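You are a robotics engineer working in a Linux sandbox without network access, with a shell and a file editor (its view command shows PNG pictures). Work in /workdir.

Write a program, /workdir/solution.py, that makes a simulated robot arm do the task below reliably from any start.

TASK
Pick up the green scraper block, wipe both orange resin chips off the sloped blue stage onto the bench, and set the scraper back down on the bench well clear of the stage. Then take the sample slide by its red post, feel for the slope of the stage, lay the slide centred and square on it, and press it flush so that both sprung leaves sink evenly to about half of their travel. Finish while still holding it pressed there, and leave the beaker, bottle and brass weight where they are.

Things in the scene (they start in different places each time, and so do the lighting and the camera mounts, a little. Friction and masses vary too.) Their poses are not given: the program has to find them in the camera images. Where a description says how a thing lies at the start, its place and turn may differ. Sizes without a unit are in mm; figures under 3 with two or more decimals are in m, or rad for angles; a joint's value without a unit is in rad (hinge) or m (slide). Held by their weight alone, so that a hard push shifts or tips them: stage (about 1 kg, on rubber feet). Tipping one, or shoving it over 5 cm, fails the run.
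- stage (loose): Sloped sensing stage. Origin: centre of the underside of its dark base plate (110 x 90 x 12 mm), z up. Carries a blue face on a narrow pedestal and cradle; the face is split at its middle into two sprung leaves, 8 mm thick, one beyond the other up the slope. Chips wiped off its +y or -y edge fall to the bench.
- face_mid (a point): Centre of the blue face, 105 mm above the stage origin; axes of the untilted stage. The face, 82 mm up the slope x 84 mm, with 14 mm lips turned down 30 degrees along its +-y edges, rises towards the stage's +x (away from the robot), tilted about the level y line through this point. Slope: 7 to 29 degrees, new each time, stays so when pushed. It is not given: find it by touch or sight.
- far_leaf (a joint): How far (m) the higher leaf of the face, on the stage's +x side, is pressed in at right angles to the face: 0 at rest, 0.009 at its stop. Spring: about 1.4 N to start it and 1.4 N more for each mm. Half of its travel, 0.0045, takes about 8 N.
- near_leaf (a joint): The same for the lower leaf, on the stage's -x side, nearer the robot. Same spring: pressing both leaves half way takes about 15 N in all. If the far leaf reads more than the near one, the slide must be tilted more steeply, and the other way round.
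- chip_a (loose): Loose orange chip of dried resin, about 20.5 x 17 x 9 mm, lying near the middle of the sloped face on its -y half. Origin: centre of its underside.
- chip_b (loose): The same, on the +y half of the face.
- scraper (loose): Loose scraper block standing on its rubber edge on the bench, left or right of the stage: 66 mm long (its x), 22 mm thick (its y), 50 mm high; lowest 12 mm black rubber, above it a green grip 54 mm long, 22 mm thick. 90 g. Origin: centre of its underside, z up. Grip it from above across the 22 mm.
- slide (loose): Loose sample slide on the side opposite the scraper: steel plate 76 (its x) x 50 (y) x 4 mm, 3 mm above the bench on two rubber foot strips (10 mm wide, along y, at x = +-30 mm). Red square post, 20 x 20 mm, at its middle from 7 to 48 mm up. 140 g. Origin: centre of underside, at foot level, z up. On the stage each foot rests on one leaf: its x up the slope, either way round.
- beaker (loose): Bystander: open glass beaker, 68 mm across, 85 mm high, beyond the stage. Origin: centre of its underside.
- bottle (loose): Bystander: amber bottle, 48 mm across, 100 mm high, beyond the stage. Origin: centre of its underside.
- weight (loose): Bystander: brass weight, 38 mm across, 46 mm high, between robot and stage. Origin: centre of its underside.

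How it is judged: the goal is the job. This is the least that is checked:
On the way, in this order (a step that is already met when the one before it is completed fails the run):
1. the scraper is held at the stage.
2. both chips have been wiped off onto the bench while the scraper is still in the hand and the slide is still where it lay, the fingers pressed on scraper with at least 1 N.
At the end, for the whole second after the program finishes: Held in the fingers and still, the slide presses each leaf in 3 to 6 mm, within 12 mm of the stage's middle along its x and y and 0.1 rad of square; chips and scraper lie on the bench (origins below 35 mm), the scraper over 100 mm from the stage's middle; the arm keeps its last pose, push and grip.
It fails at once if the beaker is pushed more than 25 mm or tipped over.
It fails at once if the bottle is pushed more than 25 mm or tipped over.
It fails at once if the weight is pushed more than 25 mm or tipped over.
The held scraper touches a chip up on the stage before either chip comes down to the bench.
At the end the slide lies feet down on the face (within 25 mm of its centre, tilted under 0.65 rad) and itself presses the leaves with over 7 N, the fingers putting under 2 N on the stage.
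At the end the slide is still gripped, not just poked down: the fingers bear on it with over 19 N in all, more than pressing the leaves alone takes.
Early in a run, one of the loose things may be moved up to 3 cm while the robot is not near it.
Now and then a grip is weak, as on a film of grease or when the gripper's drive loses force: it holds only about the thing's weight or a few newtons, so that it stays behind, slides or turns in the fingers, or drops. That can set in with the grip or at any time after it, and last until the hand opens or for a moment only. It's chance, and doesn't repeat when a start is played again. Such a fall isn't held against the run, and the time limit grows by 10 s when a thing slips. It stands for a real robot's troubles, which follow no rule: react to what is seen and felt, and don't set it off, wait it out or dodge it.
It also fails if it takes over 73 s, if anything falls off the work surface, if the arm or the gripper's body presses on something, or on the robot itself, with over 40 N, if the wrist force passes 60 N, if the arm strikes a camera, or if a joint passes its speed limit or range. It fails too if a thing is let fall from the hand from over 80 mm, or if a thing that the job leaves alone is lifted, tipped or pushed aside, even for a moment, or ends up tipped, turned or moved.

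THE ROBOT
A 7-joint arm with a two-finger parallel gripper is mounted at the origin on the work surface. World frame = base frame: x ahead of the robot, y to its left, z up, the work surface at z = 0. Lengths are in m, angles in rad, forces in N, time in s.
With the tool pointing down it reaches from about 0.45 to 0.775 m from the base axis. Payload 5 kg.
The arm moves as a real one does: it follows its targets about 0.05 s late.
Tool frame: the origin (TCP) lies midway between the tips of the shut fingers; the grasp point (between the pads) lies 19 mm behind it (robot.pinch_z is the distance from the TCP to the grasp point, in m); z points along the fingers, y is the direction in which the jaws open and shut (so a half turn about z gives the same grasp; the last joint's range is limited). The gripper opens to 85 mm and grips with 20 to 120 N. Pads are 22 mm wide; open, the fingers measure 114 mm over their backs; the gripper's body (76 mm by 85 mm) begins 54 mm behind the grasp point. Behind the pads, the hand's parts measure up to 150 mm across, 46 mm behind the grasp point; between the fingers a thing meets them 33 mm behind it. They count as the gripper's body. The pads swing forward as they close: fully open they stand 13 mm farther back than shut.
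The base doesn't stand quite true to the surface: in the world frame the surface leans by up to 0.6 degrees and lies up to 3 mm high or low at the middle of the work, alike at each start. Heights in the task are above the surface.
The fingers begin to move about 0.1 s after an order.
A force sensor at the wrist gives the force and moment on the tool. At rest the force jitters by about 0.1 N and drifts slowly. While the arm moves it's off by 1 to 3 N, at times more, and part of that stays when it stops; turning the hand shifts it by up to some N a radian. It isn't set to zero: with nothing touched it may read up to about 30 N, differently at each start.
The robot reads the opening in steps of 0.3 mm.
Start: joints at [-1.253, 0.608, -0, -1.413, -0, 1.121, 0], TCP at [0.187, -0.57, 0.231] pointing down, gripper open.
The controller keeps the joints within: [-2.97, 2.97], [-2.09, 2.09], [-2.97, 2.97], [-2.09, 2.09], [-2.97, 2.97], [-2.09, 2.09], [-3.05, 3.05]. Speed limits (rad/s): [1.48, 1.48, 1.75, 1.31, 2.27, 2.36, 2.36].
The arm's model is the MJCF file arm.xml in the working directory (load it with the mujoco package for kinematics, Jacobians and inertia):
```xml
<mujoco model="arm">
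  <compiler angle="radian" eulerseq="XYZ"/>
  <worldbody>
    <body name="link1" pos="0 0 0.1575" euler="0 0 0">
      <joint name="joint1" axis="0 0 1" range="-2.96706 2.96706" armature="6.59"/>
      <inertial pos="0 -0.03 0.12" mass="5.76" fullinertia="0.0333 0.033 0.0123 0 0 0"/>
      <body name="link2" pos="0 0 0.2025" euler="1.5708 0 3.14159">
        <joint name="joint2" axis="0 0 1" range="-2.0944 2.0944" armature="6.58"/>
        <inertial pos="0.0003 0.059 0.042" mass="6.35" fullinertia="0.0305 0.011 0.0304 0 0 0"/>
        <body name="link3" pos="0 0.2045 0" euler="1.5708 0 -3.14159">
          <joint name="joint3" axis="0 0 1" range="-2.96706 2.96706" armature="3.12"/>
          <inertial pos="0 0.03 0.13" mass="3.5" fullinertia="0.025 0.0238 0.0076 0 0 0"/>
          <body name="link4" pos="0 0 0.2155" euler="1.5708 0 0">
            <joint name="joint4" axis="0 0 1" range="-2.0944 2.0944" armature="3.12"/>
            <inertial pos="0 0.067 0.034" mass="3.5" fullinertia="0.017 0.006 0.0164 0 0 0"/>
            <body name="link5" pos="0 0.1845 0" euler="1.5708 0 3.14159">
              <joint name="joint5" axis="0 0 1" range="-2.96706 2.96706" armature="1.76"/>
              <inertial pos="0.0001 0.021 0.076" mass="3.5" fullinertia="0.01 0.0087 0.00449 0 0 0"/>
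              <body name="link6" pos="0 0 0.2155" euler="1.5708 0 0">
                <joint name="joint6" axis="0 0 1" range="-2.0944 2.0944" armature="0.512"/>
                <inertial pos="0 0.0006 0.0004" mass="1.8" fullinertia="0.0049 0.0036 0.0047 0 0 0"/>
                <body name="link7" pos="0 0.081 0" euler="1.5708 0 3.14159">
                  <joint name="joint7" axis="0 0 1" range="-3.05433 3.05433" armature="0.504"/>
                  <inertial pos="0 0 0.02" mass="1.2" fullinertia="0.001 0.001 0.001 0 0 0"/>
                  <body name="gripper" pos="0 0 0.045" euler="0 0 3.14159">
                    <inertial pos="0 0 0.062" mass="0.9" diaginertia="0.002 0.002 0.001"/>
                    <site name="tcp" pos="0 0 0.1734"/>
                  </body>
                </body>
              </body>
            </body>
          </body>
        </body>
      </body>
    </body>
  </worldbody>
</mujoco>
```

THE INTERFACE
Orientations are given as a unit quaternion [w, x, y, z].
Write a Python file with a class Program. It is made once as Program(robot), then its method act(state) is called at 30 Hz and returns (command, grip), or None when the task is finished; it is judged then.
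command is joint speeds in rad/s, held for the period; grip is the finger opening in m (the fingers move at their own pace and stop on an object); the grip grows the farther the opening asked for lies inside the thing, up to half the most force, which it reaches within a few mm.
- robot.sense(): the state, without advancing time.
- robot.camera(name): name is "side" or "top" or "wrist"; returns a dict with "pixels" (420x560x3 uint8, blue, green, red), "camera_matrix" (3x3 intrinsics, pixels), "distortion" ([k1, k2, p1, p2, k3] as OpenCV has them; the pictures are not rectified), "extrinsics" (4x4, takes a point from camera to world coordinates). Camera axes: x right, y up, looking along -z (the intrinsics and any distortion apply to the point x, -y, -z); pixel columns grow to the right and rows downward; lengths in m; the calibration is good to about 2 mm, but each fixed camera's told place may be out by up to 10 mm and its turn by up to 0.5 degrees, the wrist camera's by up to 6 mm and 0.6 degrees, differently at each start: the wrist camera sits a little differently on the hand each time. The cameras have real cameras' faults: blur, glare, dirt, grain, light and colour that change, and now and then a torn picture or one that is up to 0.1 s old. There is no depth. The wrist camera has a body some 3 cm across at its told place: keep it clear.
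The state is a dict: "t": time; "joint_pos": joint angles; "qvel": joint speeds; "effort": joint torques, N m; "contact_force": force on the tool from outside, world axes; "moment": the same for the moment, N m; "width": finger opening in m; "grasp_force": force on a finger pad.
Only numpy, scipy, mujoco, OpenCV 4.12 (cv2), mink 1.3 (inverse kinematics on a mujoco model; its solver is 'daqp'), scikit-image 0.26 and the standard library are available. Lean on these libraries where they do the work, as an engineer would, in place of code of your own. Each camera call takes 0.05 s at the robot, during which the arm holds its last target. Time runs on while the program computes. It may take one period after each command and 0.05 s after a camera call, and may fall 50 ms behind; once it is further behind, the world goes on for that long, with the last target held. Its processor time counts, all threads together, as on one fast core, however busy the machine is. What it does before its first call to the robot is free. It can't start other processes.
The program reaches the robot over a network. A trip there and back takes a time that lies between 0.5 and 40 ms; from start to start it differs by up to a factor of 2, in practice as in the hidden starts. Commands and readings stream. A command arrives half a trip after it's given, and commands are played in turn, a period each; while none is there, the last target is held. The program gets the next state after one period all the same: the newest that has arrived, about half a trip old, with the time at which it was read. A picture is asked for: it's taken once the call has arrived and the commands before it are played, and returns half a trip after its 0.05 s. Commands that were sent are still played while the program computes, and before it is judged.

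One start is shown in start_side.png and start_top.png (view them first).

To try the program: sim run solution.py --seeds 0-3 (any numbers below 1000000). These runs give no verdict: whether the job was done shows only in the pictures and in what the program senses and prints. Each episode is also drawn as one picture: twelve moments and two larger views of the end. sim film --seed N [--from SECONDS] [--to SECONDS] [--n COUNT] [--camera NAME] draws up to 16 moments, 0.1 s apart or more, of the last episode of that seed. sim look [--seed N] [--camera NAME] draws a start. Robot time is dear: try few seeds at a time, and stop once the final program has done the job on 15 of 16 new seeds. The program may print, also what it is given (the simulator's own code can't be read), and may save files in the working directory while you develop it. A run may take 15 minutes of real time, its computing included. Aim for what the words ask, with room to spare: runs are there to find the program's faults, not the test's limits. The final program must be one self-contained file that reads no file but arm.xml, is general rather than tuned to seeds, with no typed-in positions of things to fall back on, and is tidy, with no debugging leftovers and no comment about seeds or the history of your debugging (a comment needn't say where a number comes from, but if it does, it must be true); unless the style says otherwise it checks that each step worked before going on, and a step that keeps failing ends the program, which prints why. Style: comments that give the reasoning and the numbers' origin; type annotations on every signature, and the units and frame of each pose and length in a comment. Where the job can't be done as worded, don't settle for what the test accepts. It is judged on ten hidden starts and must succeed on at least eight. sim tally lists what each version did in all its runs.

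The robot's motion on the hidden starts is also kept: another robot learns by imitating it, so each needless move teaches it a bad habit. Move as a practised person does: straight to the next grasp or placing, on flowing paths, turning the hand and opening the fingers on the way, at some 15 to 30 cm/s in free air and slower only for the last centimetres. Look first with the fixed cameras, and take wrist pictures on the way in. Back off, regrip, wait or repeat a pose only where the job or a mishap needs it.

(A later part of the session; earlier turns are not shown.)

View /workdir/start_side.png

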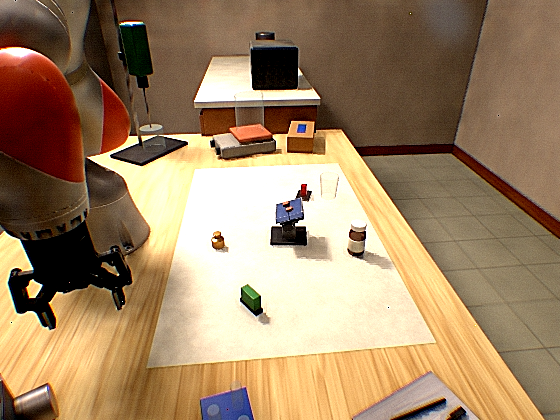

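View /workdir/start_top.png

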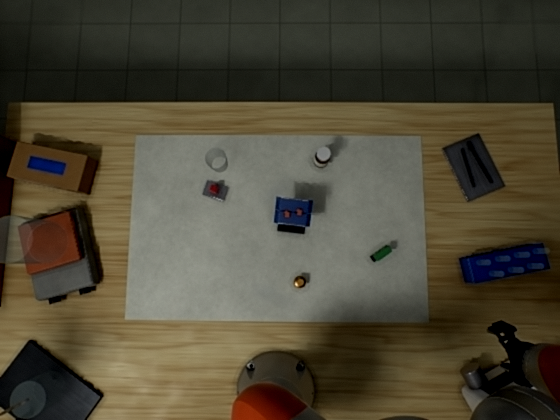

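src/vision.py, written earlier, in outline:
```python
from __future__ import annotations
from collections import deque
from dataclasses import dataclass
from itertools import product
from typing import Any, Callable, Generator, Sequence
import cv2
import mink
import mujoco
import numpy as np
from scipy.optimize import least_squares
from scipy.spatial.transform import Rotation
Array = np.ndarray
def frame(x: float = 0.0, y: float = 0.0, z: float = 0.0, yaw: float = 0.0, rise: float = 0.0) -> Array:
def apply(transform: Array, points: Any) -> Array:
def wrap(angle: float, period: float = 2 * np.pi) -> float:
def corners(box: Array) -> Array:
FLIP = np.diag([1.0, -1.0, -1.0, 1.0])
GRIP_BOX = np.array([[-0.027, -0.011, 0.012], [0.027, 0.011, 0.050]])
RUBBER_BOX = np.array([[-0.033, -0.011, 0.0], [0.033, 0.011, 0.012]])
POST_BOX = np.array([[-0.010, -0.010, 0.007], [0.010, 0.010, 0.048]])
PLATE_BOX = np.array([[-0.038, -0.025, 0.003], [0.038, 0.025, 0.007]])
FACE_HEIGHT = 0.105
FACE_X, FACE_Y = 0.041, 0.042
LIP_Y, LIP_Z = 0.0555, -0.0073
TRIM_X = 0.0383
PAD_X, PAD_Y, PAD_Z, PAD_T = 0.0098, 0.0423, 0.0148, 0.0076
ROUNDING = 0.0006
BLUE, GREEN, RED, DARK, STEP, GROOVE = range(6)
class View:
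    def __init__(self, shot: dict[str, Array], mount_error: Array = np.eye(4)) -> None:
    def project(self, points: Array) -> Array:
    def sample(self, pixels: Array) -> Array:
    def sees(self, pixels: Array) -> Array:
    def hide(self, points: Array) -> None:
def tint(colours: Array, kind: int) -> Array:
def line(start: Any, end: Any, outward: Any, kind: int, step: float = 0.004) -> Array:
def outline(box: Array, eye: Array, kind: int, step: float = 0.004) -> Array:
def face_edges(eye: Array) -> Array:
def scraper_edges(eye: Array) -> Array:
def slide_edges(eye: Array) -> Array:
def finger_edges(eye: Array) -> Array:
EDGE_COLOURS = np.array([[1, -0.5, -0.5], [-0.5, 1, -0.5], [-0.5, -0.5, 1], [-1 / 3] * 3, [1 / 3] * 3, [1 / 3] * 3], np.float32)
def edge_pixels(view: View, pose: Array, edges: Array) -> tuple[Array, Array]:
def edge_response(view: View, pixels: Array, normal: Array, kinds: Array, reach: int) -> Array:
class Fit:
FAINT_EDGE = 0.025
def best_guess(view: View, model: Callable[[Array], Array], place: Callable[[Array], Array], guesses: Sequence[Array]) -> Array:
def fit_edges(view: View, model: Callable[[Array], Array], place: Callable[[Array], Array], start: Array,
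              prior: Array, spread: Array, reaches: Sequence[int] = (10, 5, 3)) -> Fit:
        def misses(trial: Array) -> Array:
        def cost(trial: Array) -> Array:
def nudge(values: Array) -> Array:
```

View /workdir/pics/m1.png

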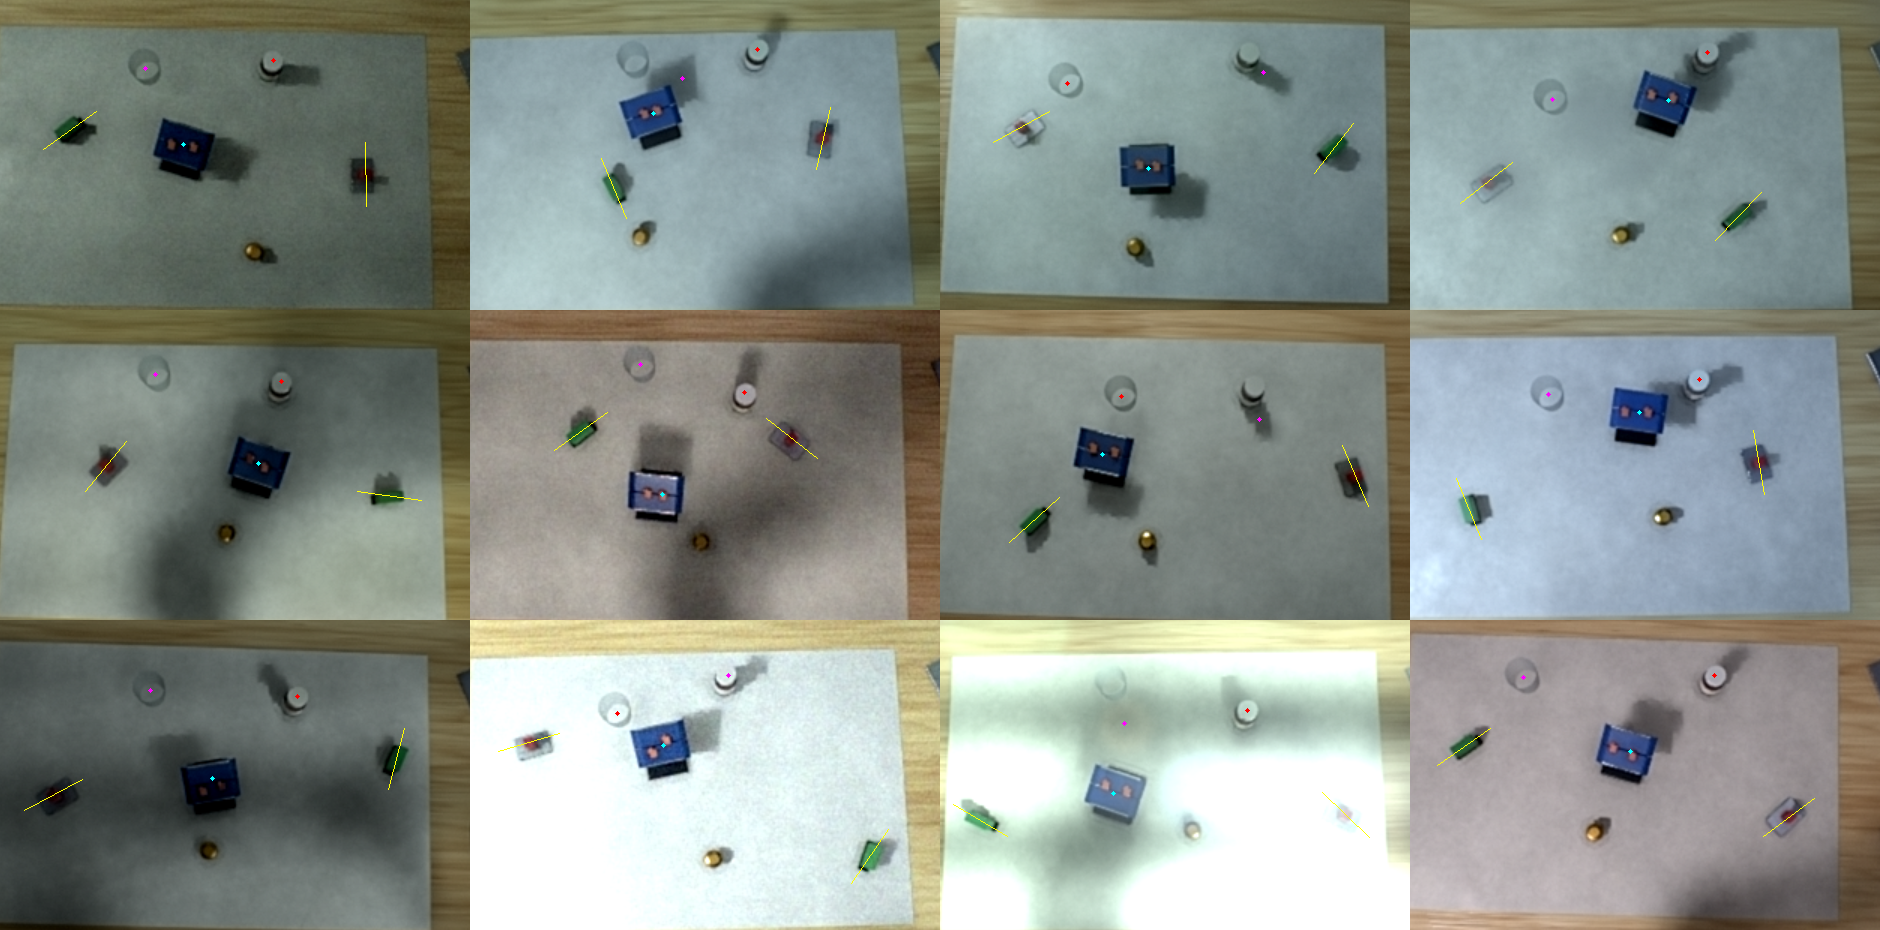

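View /workdir/pics/film_24_2.png

```bash
cd /workdir; cat > tr.py <<'E'
import sys,pickle,glob;sys.path.insert(0,'src')
from vision import *
np.set_printoptions(precision=2,suppress=True,linewidth=200)
m=mujoco.MjModel.from_xml_path('arm.xml');dd=mujoco.MjData(m)
def hand(q):
    dd.qpos[:]=q;mujoco.mj_kinematics(m,dd);T=np.eye(4);T[:3,:3]=dd.site_xmat[0].reshape(3,3);T[:3,3]=dd.site_xpos[0];return T@FLIP
L=pickle.load(open(glob.glob(f'logs/*{sys.argv[1]}.pkl')[0],'rb'));a,b,k=float(sys.argv[2]),float(sys.argv[3]),int(sys.argv[4])
S=[s for s in L['st'] if a<=s[0]['t']<=b];w0=np.mean([np.r_[s[0]['contact_force'],s[0]['moment']] for s in S[:5]],0);F=frame(*S[0][4])
for s,p,o,g,f in S[::k]:
    H=hand(s['joint_pos']);O=np.linalg.inv(F)@H@frame(g[0],0,g[1],0,g[2]);R=F[:3,:3].T
    print(f"{s['t']:.2f} z{H[2,3]*1e3:.1f}",O[:3,3]*1e3,f"{O[2,0]*1e3:.1f}",'F',R@(s['contact_force']-w0[:3]),'M',R@(s['moment']-w0[3:])*1e3//1,f"w{s['width']*1e3:.1f} g{s['grasp_force']:.1f}")
E
python tr.py 13083 16.9 24 3; echo; python tr.py 13087 19.05 26 4;  python tr.py 13083 2.6 3.5 2; python tr.py 13083 5.4 7 3
cat > vw.py <<'E'
import sys,pickle,glob,cv2,numpy as np
ims=[]
for k in sys.argv[2:]:
  L=pickle.load(open(glob.glob(f'logs/*{k}.pkl')[0],'rb'))
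  for t,tag,v,dbg,view,g in L['notes']:
    if view is None or not any(tag.startswith(x) for x in sys.argv[1].split(',')): continue
    im=(view['image'].astype('f')*170).clip(0,255).astype('u1');im=cv2.resize(im,None,fx=1.5,fy=1.5)
    if dbg is not None:
        for a,b,w in zip(*dbg[:3]):
            if w>.1: cv2.circle(im,tuple((b*1.5+.25).round().astype(int)),1,(255,0,255),-1)
            cv2.circle(im,tuple((a*1.5+.25).round().astype(int)),1,(0,255,255),-1)
    im=im[110:590,180:660].copy();cv2.putText(im,f'{k} {t:.1f} {tag}',(5,20),0,.6,(0,0,255),2);ims.append(im)
ims+=[0*ims[0]]*(-len(ims)%4)
cv2.imwrite('pics/v.png',np.vstack([np.hstack(ims[i:i+4]) for i in range(0,len(ims),4)]))
E
python vw.py "in hand,end" 13083 13087 13084
```

View /workdir/pics/v.png

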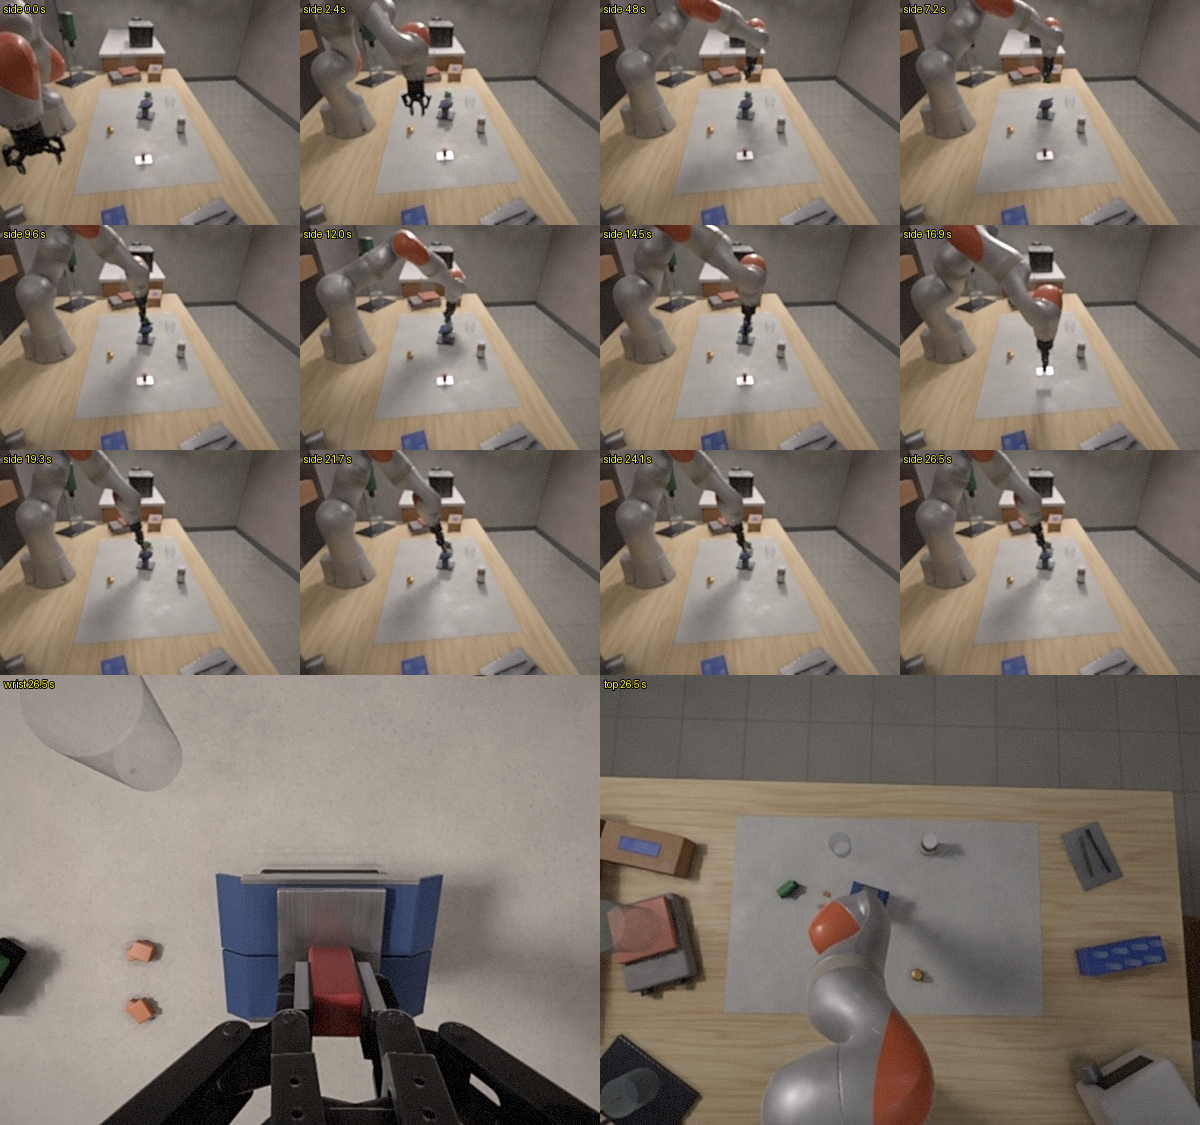

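```text
16.92 z127.3 [-0.28 -0.25  9.06] -0.6 F [-0.33  0.14 -1.84] M [-5. 14.  0.] w19.2 g58.5
17.02 z126.2 [-0.21 -0.07  7.84] -0.4 F [-0.01  0.02  0.81] M [  7. -14.  -2.] w19.2 g58.5
17.12 z125.7 [-0.1  -0.02  7.15] -0.2 F [0.18 0.43 1.33] M [  6. -16.  -2.] w19.2 g58.5
17.22 z124.9 [-0.1  -0.03  6.36] -0.2 F [-0.2   0.16  0.5 ] M [-3. -5.  6.] w19.2 g58.5
17.32 z124.2 [-0.09 -0.03  5.56] -0.2 F [-0.17  0.01  0.53] M [ -2.  -2. -12.] w19.2 g58.5
17.42 z123.5 [-0.09 -0.04  4.76] -0.2 F [-0.4  -0.21  0.2 ] M [ 2. -3.  3.] w19.2 g58.5
17.52 z122.8 [-0.09 -0.01  3.96] -0.2 F [-0.45 -0.07  0.15] M [-21.  -2.  -8.] w19.2 g58.5
17.62 z122.0 [-0.1  -0.03  3.16] -0.2 F [-0.57  0.17  0.15] M [-3.  0. 10.] w19.2 g58.5
17.72 z121.3 [-0.09 -0.03  2.36] -0.2 F [-1.21  0.46  0.85] M [6. 9. 4.] w19.2 g58.5
17.82 z120.6 [-0.1  -0.04  1.56] -0.2 F [-0.43  0.18  0.95] M [ 9. 11. -3.] w19.2 g58.5
17.92 z119.9 [-0.1  -0.03  0.76] -0.2 F [-0.29  0.75  0.67] M [12. -4.  7.] w19.2 g58.5
18.02 z119.1 [-0.09 -0.03 -0.03] -0.2 F [-0.39  0.31  1.91] M [-22.  18.  -3.] w19.2 g58.7
18.12 z118.5 [-0.07 -0.03 -0.8 ] -0.2 F [-0.22  0.56  4.38] M [-63. 124.  -1.] w19.2 g59.1
18.22 z117.8 [-0.05 -0.02 -1.56] -0.2 F [-0.91 -0.4   6.41] M [-124.  221.   -6.] w19.2 g59.4
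18.32 z117.1 [-0.06 -0.02 -2.33] -0.2 F [-0.84 -0.23  8.36] M [-167.  305.   -7.] w19.2 g59.7
18.42 z116.4 [-0.05 -0.01 -3.1 ] -0.2 F [-1.41 -0.33 10.83] M [-199.  388.   -4.] w19.2 g60.0
18.52 z115.8 [-0.04 -0.01 -3.77] -0.2 F [-1.33 -0.35 12.57] M [-218.  454.  -11.] w19.2 g60.2
18.62 z115.4 [-0.04 -0.01 -4.16] -0.2 F [-1.78 -0.19 13.76] M [-233.  515.    2.] w19.2 g60.4
18.72 z115.3 [-0.03 -0.   -4.35] -0.2 F [-1.83 -0.18 14.06] M [-234.  537.   -2.] w19.2 g60.4
18.82 z115.3 [-0.04  0.   -4.34] -0.2 F [-1.99 -0.05 14.02] M [-233.  547.    0.] w19.2 g60.4
18.92 z115.3 [-0.02 -0.01 -4.34] -0.2 F [-2.04 -0.15 13.91] M [-228.  551.   -3.] w19.2 g60.4
19.02 z115.3 [-0.03  0.   -4.33] -0.2 F [-1.81 -0.33 13.87] M [-233.  549.    6.] w19.2 g60.4
19.12 z115.3 [-0.03 -0.   -4.34] -0.2 F [-1.77 -0.11 13.97] M [-232.  547.    4.] w19.2 g60.4
19.22 z115.3 [-0.03  0.06 -4.33] 0.5 F [-2.07  0.27 14.15] M [-168.  626.    5.] w19.2 g60.4
19.32 z115.2 [-0.02  0.07 -4.34] 4.4 F [-2.47  0.26 13.75] M [-54. 659.   3.] w19.2 g60.4
19.42 z115.2 [-0.01  0.05 -4.34] 9.3 F [-2.38  0.31 13.81] M [-39. 658.  17.] w19.2 g60.4
19.52 z115.2 [ 0.01  0.06 -4.34] 14.3 F [-2.08  0.54 14.18] M [-32. 666.   7.] w19.2 g60.4
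19.62 z115.1 [ 0.02  0.07 -4.34] 19.3 F [-2.07  1.06 14.03] M [-23. 698.   4.] w19.2 g60.4
19.72 z115.1 [ 0.03  0.06 -4.35] 24.3 F [-2.47  0.52 14.56] M [-26. 728.  11.] w19.2 g60.4
19.82 z115.1 [ 0.03  0.05 -4.35] 28.6 F [-2.34  0.23 14.5 ] M [-30. 716.  16.] w19.2 g60.4
19.92 z115.1 [ 0.04  0.06 -4.34] 29.7 F [-2.39  0.48 14.14] M [-22. 735.  11.] w19.2 g60.5
20.02 z115.1 [ 0.04  0.05 -4.35] 29.7 F [-2.54  0.62 14.17] M [-12. 752.   8.] w19.2 g60.5
20.12 z115.1 [ 0.04  0.06 -4.35] 29.7 F [-2.66  0.55 14.46] M [-22. 764.  10.] w19.2 g60.5
20.22 z115.1 [ 0.04  0.06 -4.35] 29.7 F [-2.5   0.54 14.33] M [-16. 759.   8.] w19.2 g60.5
20.32 z115.1 [ 0.02 -0.03 -4.36] 28.2 F [-2.3  -0.02 14.27] M [-150.  750.    4.] w19.2 g60.5
20.42 z115.1 [-0.01 -0.02 -4.35] 24.9 F [-2.19 -0.24 14.12] M [-193.  713.    8.] w19.2 g60.5
20.52 z115.1 [ 0.   -0.02 -4.35] 20.0 F [-2.33 -0.37 14.03] M [-184.  720.    6.] w19.2 g60.5
20.62 z115.1 [-0.02 -0.01 -4.35] 15.0 F [-2.01  0.06 13.54] M [-188.  688.    2.] w19.2 g60.5
20.72 z115.2 [-0.04 -0.01 -4.35] 10.0 F [-2.22 -0.13 13.51] M [-181.  661.    2.] w19.2 g60.5
20.82 z115.2 [-0.05 -0.01 -4.35] 5.1 F [-2.29 -0.21 14.08] M [-208.  633.   -9.] w19.2 g60.5
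20.92 z115.2 [-0.06 -0.01 -4.35] 0.1 F [-2.77 -0.36 13.69] M [-224.  618.    6.] w19.2 g60.4
21.02 z115.3 [-0.08 -0.   -4.35] -4.9 F [-2.4   0.05 14.22] M [-236.  589.   -7.] w19.2 g60.4
21.12 z115.3 [-0.1  -0.   -4.34] -9.9 F [-2.26  0.18 13.71] M [-251.  559.    1.] w19.2 g60.4
21.22 z115.3 [-0.12 -0.   -4.34] -14.9 F [-1.51 -0.13 14.2 ] M [-213.  542.   -8.] w19.2 g60.4
21.32 z115.4 [-0.14 -0.   -4.34] -19.9 F [-2.78  0.3  14.09] M [-204.  510.   -7.] w19.2 g60.4
21.42 z115.4 [-0.15  0.01 -4.33] -24.9 F [-2.05  0.34 14.4 ] M [-190.  467.   -9.] w19.2 g60.4
21.52 z115.4 [-0.15  0.   -4.33] -28.4 F [-2.3   0.04 14.17] M [-189.  495.    3.] w19.2 g60.4
21.62 z115.4 [-0.14  0.02 -4.32] -30.1 F [-2.3   0.18 13.84] M [-189.  494.    7.] w19.2 g60.4
21.72 z115.5 [-0.12  0.02 -4.32] -30.1 F [-1.79  0.24 13.73] M [-180.  436.   -7.] w19.2 g60.4
21.82 z115.5 [-0.12  0.01 -4.32] -30.1 F [-1.79  0.21 13.76] M [-194.  400.    0.] w19.2 g60.4
21.92 z115.5 [-0.13  0.02 -4.32] -30.1 F [-1.84  0.12 13.95] M [-206.  402.   11.] w19.2 g60.4
22.02 z115.5 [-0.11  0.06 -4.32] -29.5 F [-1.94  0.47 13.64] M [-154.  454.   -9.] w19.2 g60.4
22.12 z115.4 [-0.11  0.07 -4.32] -25.6 F [-1.85  0.55 13.69] M [-56. 474.  -6.] w19.2 g60.4
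22.22 z115.4 [-0.11  0.07 -4.33] -20.6 F [-2.04  0.61 13.75] M [-65. 478.  -7.] w19.2 g60.4
22.32 z115.4 [-0.08  0.07 -4.33] -15.6 F [-2.06  1.07 14.03] M [-65. 507.  -7.] w19.2 g60.4
22.42 z115.3 [-0.06  0.07 -4.32] -10.6 F [-2.26  0.84 13.85] M [-69. 535. -12.] w19.2 g60.4
22.52 z115.3 [-0.06  0.07 -4.33] -5.6 F [-2.18  1.27 14.13] M [-72. 566.  -4.] w19.2 g60.4
22.62 z115.3 [-0.05  0.07 -4.33] -1.3 F [-2.13  0.35 14.06] M [-72. 545.   8.] w19.2 g60.4
22.72 z115.3 [-0.05  0.07 -4.33] -0.2 F [-1.95  0.41 13.77] M [-71. 582.  -2.] w19.2 g60.4
22.82 z115.3 [-0.03  0.07 -4.33] -0.2 F [-2.1   0.78 13.34] M [-68. 588.   0.] w19.2 g60.4
22.92 z115.3 [-0.03  0.07 -4.33] -0.2 F [-2.03  0.51 13.63] M [-61. 580.  -9.] w19.2 g60.4
23.02 z115.3 [-0.04  0.06 -4.33] -0.2 F [-1.98  0.53 13.82] M [-57. 604.   2.] w19.2 g60.4

19.05 z127.9 [-0.25 -0.03  9.2 ] -0.5 F [-0.63 -0.28 -1.57] M [-9.  6.  0.] w19.0 g63.3
19.18 z126.6 [-0.14 -0.07  7.73] -0.3 F [0.04 0.37 0.57] M [18. -8.  0.] w19.0 g63.3
19.32 z125.7 [-0.08 -0.04  6.74] -0.2 F [0.55 0.41 0.88] M [ 2. -1.  2.] w19.0 g63.3
19.45 z124.7 [-0.09 -0.04  5.67] -0.2 F [0.37 0.43 0.48] M [-14. -12.  11.] w19.0 g63.3
19.58 z123.7 [-0.07 -0.05  4.61] -0.1 F [-0.06  0.07  1.94] M [-36.  17.   3.] w19.0 g63.3
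19.72 z122.7 [-0.05 -0.03  3.59] -0.1 F [ 0.06 -0.58  5.24] M [-119.  141.    7.] w19.0 g63.9
19.85 z121.8 [-0.06 -0.02  2.56] -0.1 F [-0.66 -0.64  7.94] M [-177.  240.    4.] w19.0 g64.3
19.98 z120.8 [-0.04 -0.02  1.52] -0.1 F [-0.88 -0.33 10.44] M [-239.  362.    4.] w19.0 g64.7
20.12 z119.8 [-0.04 -0.01  0.49] -0.1 F [-1.19 -0.6  13.5 ] M [-289.  465.   15.] w19.0 g65.1
20.25 z118.9 [-0.02 -0.01 -0.54] -0.1 F [-1.52 -0.73 16.16] M [-346.  581.    7.] w19.0 g65.5
20.38 z117.9 [-0.02  0.   -1.57] -0.1 F [-2.15 -1.25 18.93] M [-397.  689.    9.] w19.0 g65.8
20.52 z117.0 [-0.02  0.01 -2.6 ] -0.1 F [-2.65 -1.59 21.74] M [-447.  793.    7.] w19.0 g66.2
20.65 z116.1 [-0.01  0.01 -3.57] -0.1 F [-2.76 -1.25 24.45] M [-492.  893.   12.] w19.0 g66.5
20.78 z115.6 [-0.02  0.01 -4.1 ] -0.1 F [-2.99 -1.63 25.72] M [-519.  962.   12.] w19.0 g66.7
20.92 z115.4 [-0.03  0.02 -4.22] -0.1 F [-2.97 -1.84 26.1 ] M [-549.  992.   14.] w19.0 g66.8
21.05 z115.4 [-0.01  0.01 -4.22] -0.1 F [-3.02 -1.67 26.32] M [-540.  987.   10.] w19.0 g66.8
21.18 z115.4 [-0.02  0.01 -4.21] -0.1 F [-3.1  -1.73 26.33] M [-554.  987.    5.] w19.0 g66.8
21.32 z115.4 [-0.02  0.04 -4.21] -0.0 F [-3.03 -1.7  26.33] M [-521. 1018.   11.] w19.0 g66.8
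21.45 z115.4 [-0.02  0.06 -4.22] 4.4 F [-3.77 -1.32 26.38] M [-375. 1148.   13.] w19.0 g66.8
21.58 z115.4 [-0.01  0.06 -4.22] 11.1 F [-4.02 -1.38 26.41] M [-363. 1197.   23.] w19.0 g66.8
21.72 z115.3 [ 0.01  0.05 -4.21] 17.7 F [-3.82 -1.75 29.36] M [-396. 1296.   13.] w19.0 g67.0
21.85 z115.4 [ 0.07  0.06 -4.17] 24.4 F [-3.82 -2.14 31.87] M [-454. 1463.    4.] w19.0 g67.4
21.98 z115.4 [ 0.11  0.07 -4.13] 29.6 F [-3.89 -2.35 34.29] M [-511. 1524.   -6.] w19.0 g67.8
22.12 z115.4 [ 0.12  0.06 -4.12] 29.9 F [-3.98 -2.23 34.33] M [-506. 1594.   10.] w19.0 g67.8
22.25 z115.4 [ 0.12  0.07 -4.12] 29.9 F [-4.06 -2.23 34.42] M [-523. 1598.    7.] w19.0 g67.8
22.38 z115.4 [ 0.09  0.03 -4.13] 29.7 F [-3.78 -2.23 34.46] M [-532. 1592.   15.] w19.0 g67.8
22.52 z115.4 [ 0.07 -0.   -4.15] 26.6 F [-4.06 -2.88 32.39] M [-645. 1469.   12.] w19.0 g67.8
22.65 z115.4 [ 0.04  0.   -4.18] 20.2 F [-4.15 -2.64 29.4 ] M [-575. 1358.   -4.] w19.0 g67.5
22.78 z115.4 [-0.02 -0.01 -4.22] 13.5 F [-4.11 -2.25 26.98] M [-523. 1186.   -3.] w19.0 g67.1
22.92 z115.4 [-0.04 -0.02 -4.23] 6.8 F [-3.31 -1.79 26.6 ] M [-538. 1125.   -2.] w19.0 g67.0
23.05 z115.4 [-0.04  0.01 -4.22] 0.2 F [-3.62 -1.94 26.58] M [-563. 1053.   -2.] w19.0 g66.9
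23.18 z115.5 [-0.07 -0.   -4.22] -6.5 F [-2.8  -1.85 26.7 ] M [-583.  999.   16.] w19.0 g66.9
23.32 z115.5 [-0.08  0.01 -4.21] -13.1 F [-3.07 -1.93 26.71] M [-583.  921.   13.] w19.0 g66.9
23.45 z115.6 [-0.09  0.01 -4.2 ] -19.7 F [-2.66 -2.18 26.79] M [-581.  856.   22.] w19.0 g66.9
23.58 z115.6 [-0.09  0.02 -4.19] -26.3 F [-2.41 -2.38 28.03] M [-599.  859.   19.] w19.0 g66.9
23.72 z115.7 [-0.08  0.03 -4.16] -29.7 F [-2.98 -2.38 29.62] M [-638.  877.   38.] w19.0 g67.1
23.85 z115.7 [-0.08  0.04 -4.15] -30.0 F [-2.85 -2.62 29.42] M [-649.  829.   36.] w19.0 g67.1
23.98 z115.7 [-0.06  0.04 -4.15] -30.0 F [-2.78 -2.49 29.42] M [-633.  776.   56.] w19.0 g67.1
24.12 z115.7 [-0.06  0.05 -4.14] -29.9 F [-2.53 -2.19 29.23] M [-619.  821.   48.] w19.0 g67.1
24.25 z115.6 [-0.06  0.08 -4.16] -25.4 F [-2.59 -1.41 26.98] M [-440.  891.   43.] w19.0 g67.1
24.38 z115.6 [-0.06  0.08 -4.19] -18.8 F [-2.87 -1.53 26.39] M [-412.  896.   25.] w19.0 g67.1
24.52 z115.5 [-0.05  0.08 -4.19] -12.2 F [-3.17 -1.42 26.37] M [-410.  965.   15.] w19.0 g67.0
24.65 z115.5 [-0.04  0.06 -4.2 ] -5.6 F [-2.76 -1.61 26.27] M [-411. 1023.   17.] w19.0 g67.0
24.78 z115.5 [-0.03  0.06 -4.2 ] -0.4 F [-3.16 -1.4  26.52] M [-405. 1008.   10.] w19.0 g67.0
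24.92 z115.5 [-0.03  0.08 -4.2 ] -0.1 F [-3.23 -1.51 26.31] M [-405. 1057.   11.] w19.0 g67.0
25.05 z115.4 [-0.03  0.07 -4.21] -0.1 F [-3.23 -1.64 26.43] M [-399. 1071.   17.] w19.0 g67.0
2.61 z34.3 [-200.21 -222.81   -9.28] -362.8 F [ 0.08 -0.8   0.35] M [ 0. -6. -3.] w39.9 g0.0
2.67 z25.1 [-203.17 -222.77  -18.  ] -363.1 F [0.24 0.3  0.14] M [-5.  3.  1.] w39.9 g0.0
2.74 z19.9 [-204.78 -222.76  -22.91] -363.2 F [ 0.    0.5  -0.02] M [11.  3. -4.] w39.9 g0.0
2.81 z17.7 [-205.42 -222.77  -25.08] -363.1 F [ 0.5  -0.31  0.84] M [-8. -4.  0.] w39.9 g0.0
2.88 z17.3 [-205.5  -222.79  -25.45] -362.9 F [ 0.99 -0.59  2.07] M [-10.  -6.  -2.] w39.9 g0.0
2.94 z17.4 [-205.4  -222.83  -25.39] -362.7 F [ 1.34 -0.15  2.23] M [ 8. -7. -3.] w31.7 g0.0
3.01 z17.4 [-205.36 -222.83  -25.35] -362.7 F [ 2.17 -1.85 10.78] M [ -8. 301. -18.] w21.8 g9.5
3.08 z17.7 [-209.1  -223.87  -42.19] -264.8 F [ 0.83 -0.29 -0.17] M [-29. -68.  17.] w21.2 g58.6
3.14 z19.4 [-208.63 -223.82  -40.53] -264.9 F [ 0.34 -0.64  0.25] M [-28. -18.  19.] w21.2 g58.6
3.21 z23.7 [-207.41 -223.77  -36.42] -265.2 F [-0.41 -1.09 -0.77] M [-19. -17.   7.] w21.2 g58.6
3.27 z31.9 [-204.92 -223.76  -28.61] -265.3 F [ 0.47 -0.25  0.06] M [-15.  -5.  10.] w21.2 g58.6
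3.34 z43.8 [-201.22 -223.76  -17.31] -265.3 F [ 0.31 -1.56 -1.37] M [-14. -15.  13.] w21.2 g58.6
3.41 z59.2 [-196.42 -223.73   -2.64] -265.3 F [-0.97 -1.49  0.52] M [-27. -10.  28.] w21.2 g58.6
3.48 z77.4 [-190.43 -223.34   14.52] -264.7 F [-0.05 -0.98  0.25] M [-67.  12.  41.] w21.2 g58.6
5.42 z138.0 [ 0.65 50.11 20.11] -10.7 F [-0.71  0.42  0.54] M [ -4. -16.   0.] w21.2 g58.6
5.53 z126.6 [-0.35 49.42  8.16] -1.0 F [ 0.52 -0.16 -0.7 ] M [4. 0. 0.] w21.2 g58.6
5.62 z121.9 [-0.29 49.41  2.97] -0.5 F [ 0.35  0.66 -0.77] M [ 10. -41.  10.] w21.2 g58.6
5.72 z121.4 [-0.21 47.41  2.36] -0.3 F [2.19 1.5  0.75] M [105. -54. -14.] w21.2 g58.6
5.83 z121.5 [-0.13 40.18  2.45] -0.2 F [1.64 0.28 0.58] M [ 53. -30. -13.] w21.2 g58.6
5.92 z121.5 [-0.09 31.    2.47] -0.2 F [2.21 0.83 1.42] M [ 34. -17.  -9.] w21.2 g58.6
6.03 z121.5 [-0.08 21.97  2.47] -0.2 F [1.   1.18 1.44] M [ 40. -21.  -4.] w21.2 g58.6
6.12 z121.5 [-0.08 12.96  2.47] -0.2 F [0.69 0.89 0.72] M [ 30. -34. -11.] w21.2 g58.6
6.22 z121.5 [-0.09  3.96  2.47] -0.2 F [ 0.57 -0.87  0.89] M [ 36. -27.  -6.] w21.2 g58.6
6.33 z121.5 [-0.09 -5.03  2.47] -0.2 F [ 0.74 -0.14  1.95] M [ 60. -30.   1.] w21.2 g58.6
6.42 z121.5 [ -0.1  -14.03   2.46] -0.2 F [-0.41  0.32  0.32] M [ 49. -16. -14.] w21.2 g58.6
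6.53 z121.5 [ -0.09 -23.03   2.47] -0.2 F [ 0.48 -0.65  0.45] M [ 41. -22.  -1.] w21.2 g58.6
6.62 z121.6 [ -0.03 -32.03   2.48] -0.1 F [0.54 0.42 0.98] M [ 23. -40.   7.] w21.2 g58.6
6.72 z121.5 [ -0.08 -41.04   2.47] -0.2 F [1.82 0.66 0.66] M [ 39. -41.  -6.] w21.2 g58.6
6.83 z121.5 [ -0.09 -50.04   2.47] -0.2 F [1.99 0.63 0.15] M [ 25. -36.   4.] w21.2 g60.6
6.92 z121.7 [ -0.22 -60.33   2.75] -0.4 F [-0.15  1.82  0.39] M [ 90. -19. -15.] w21.2 g60.8
```

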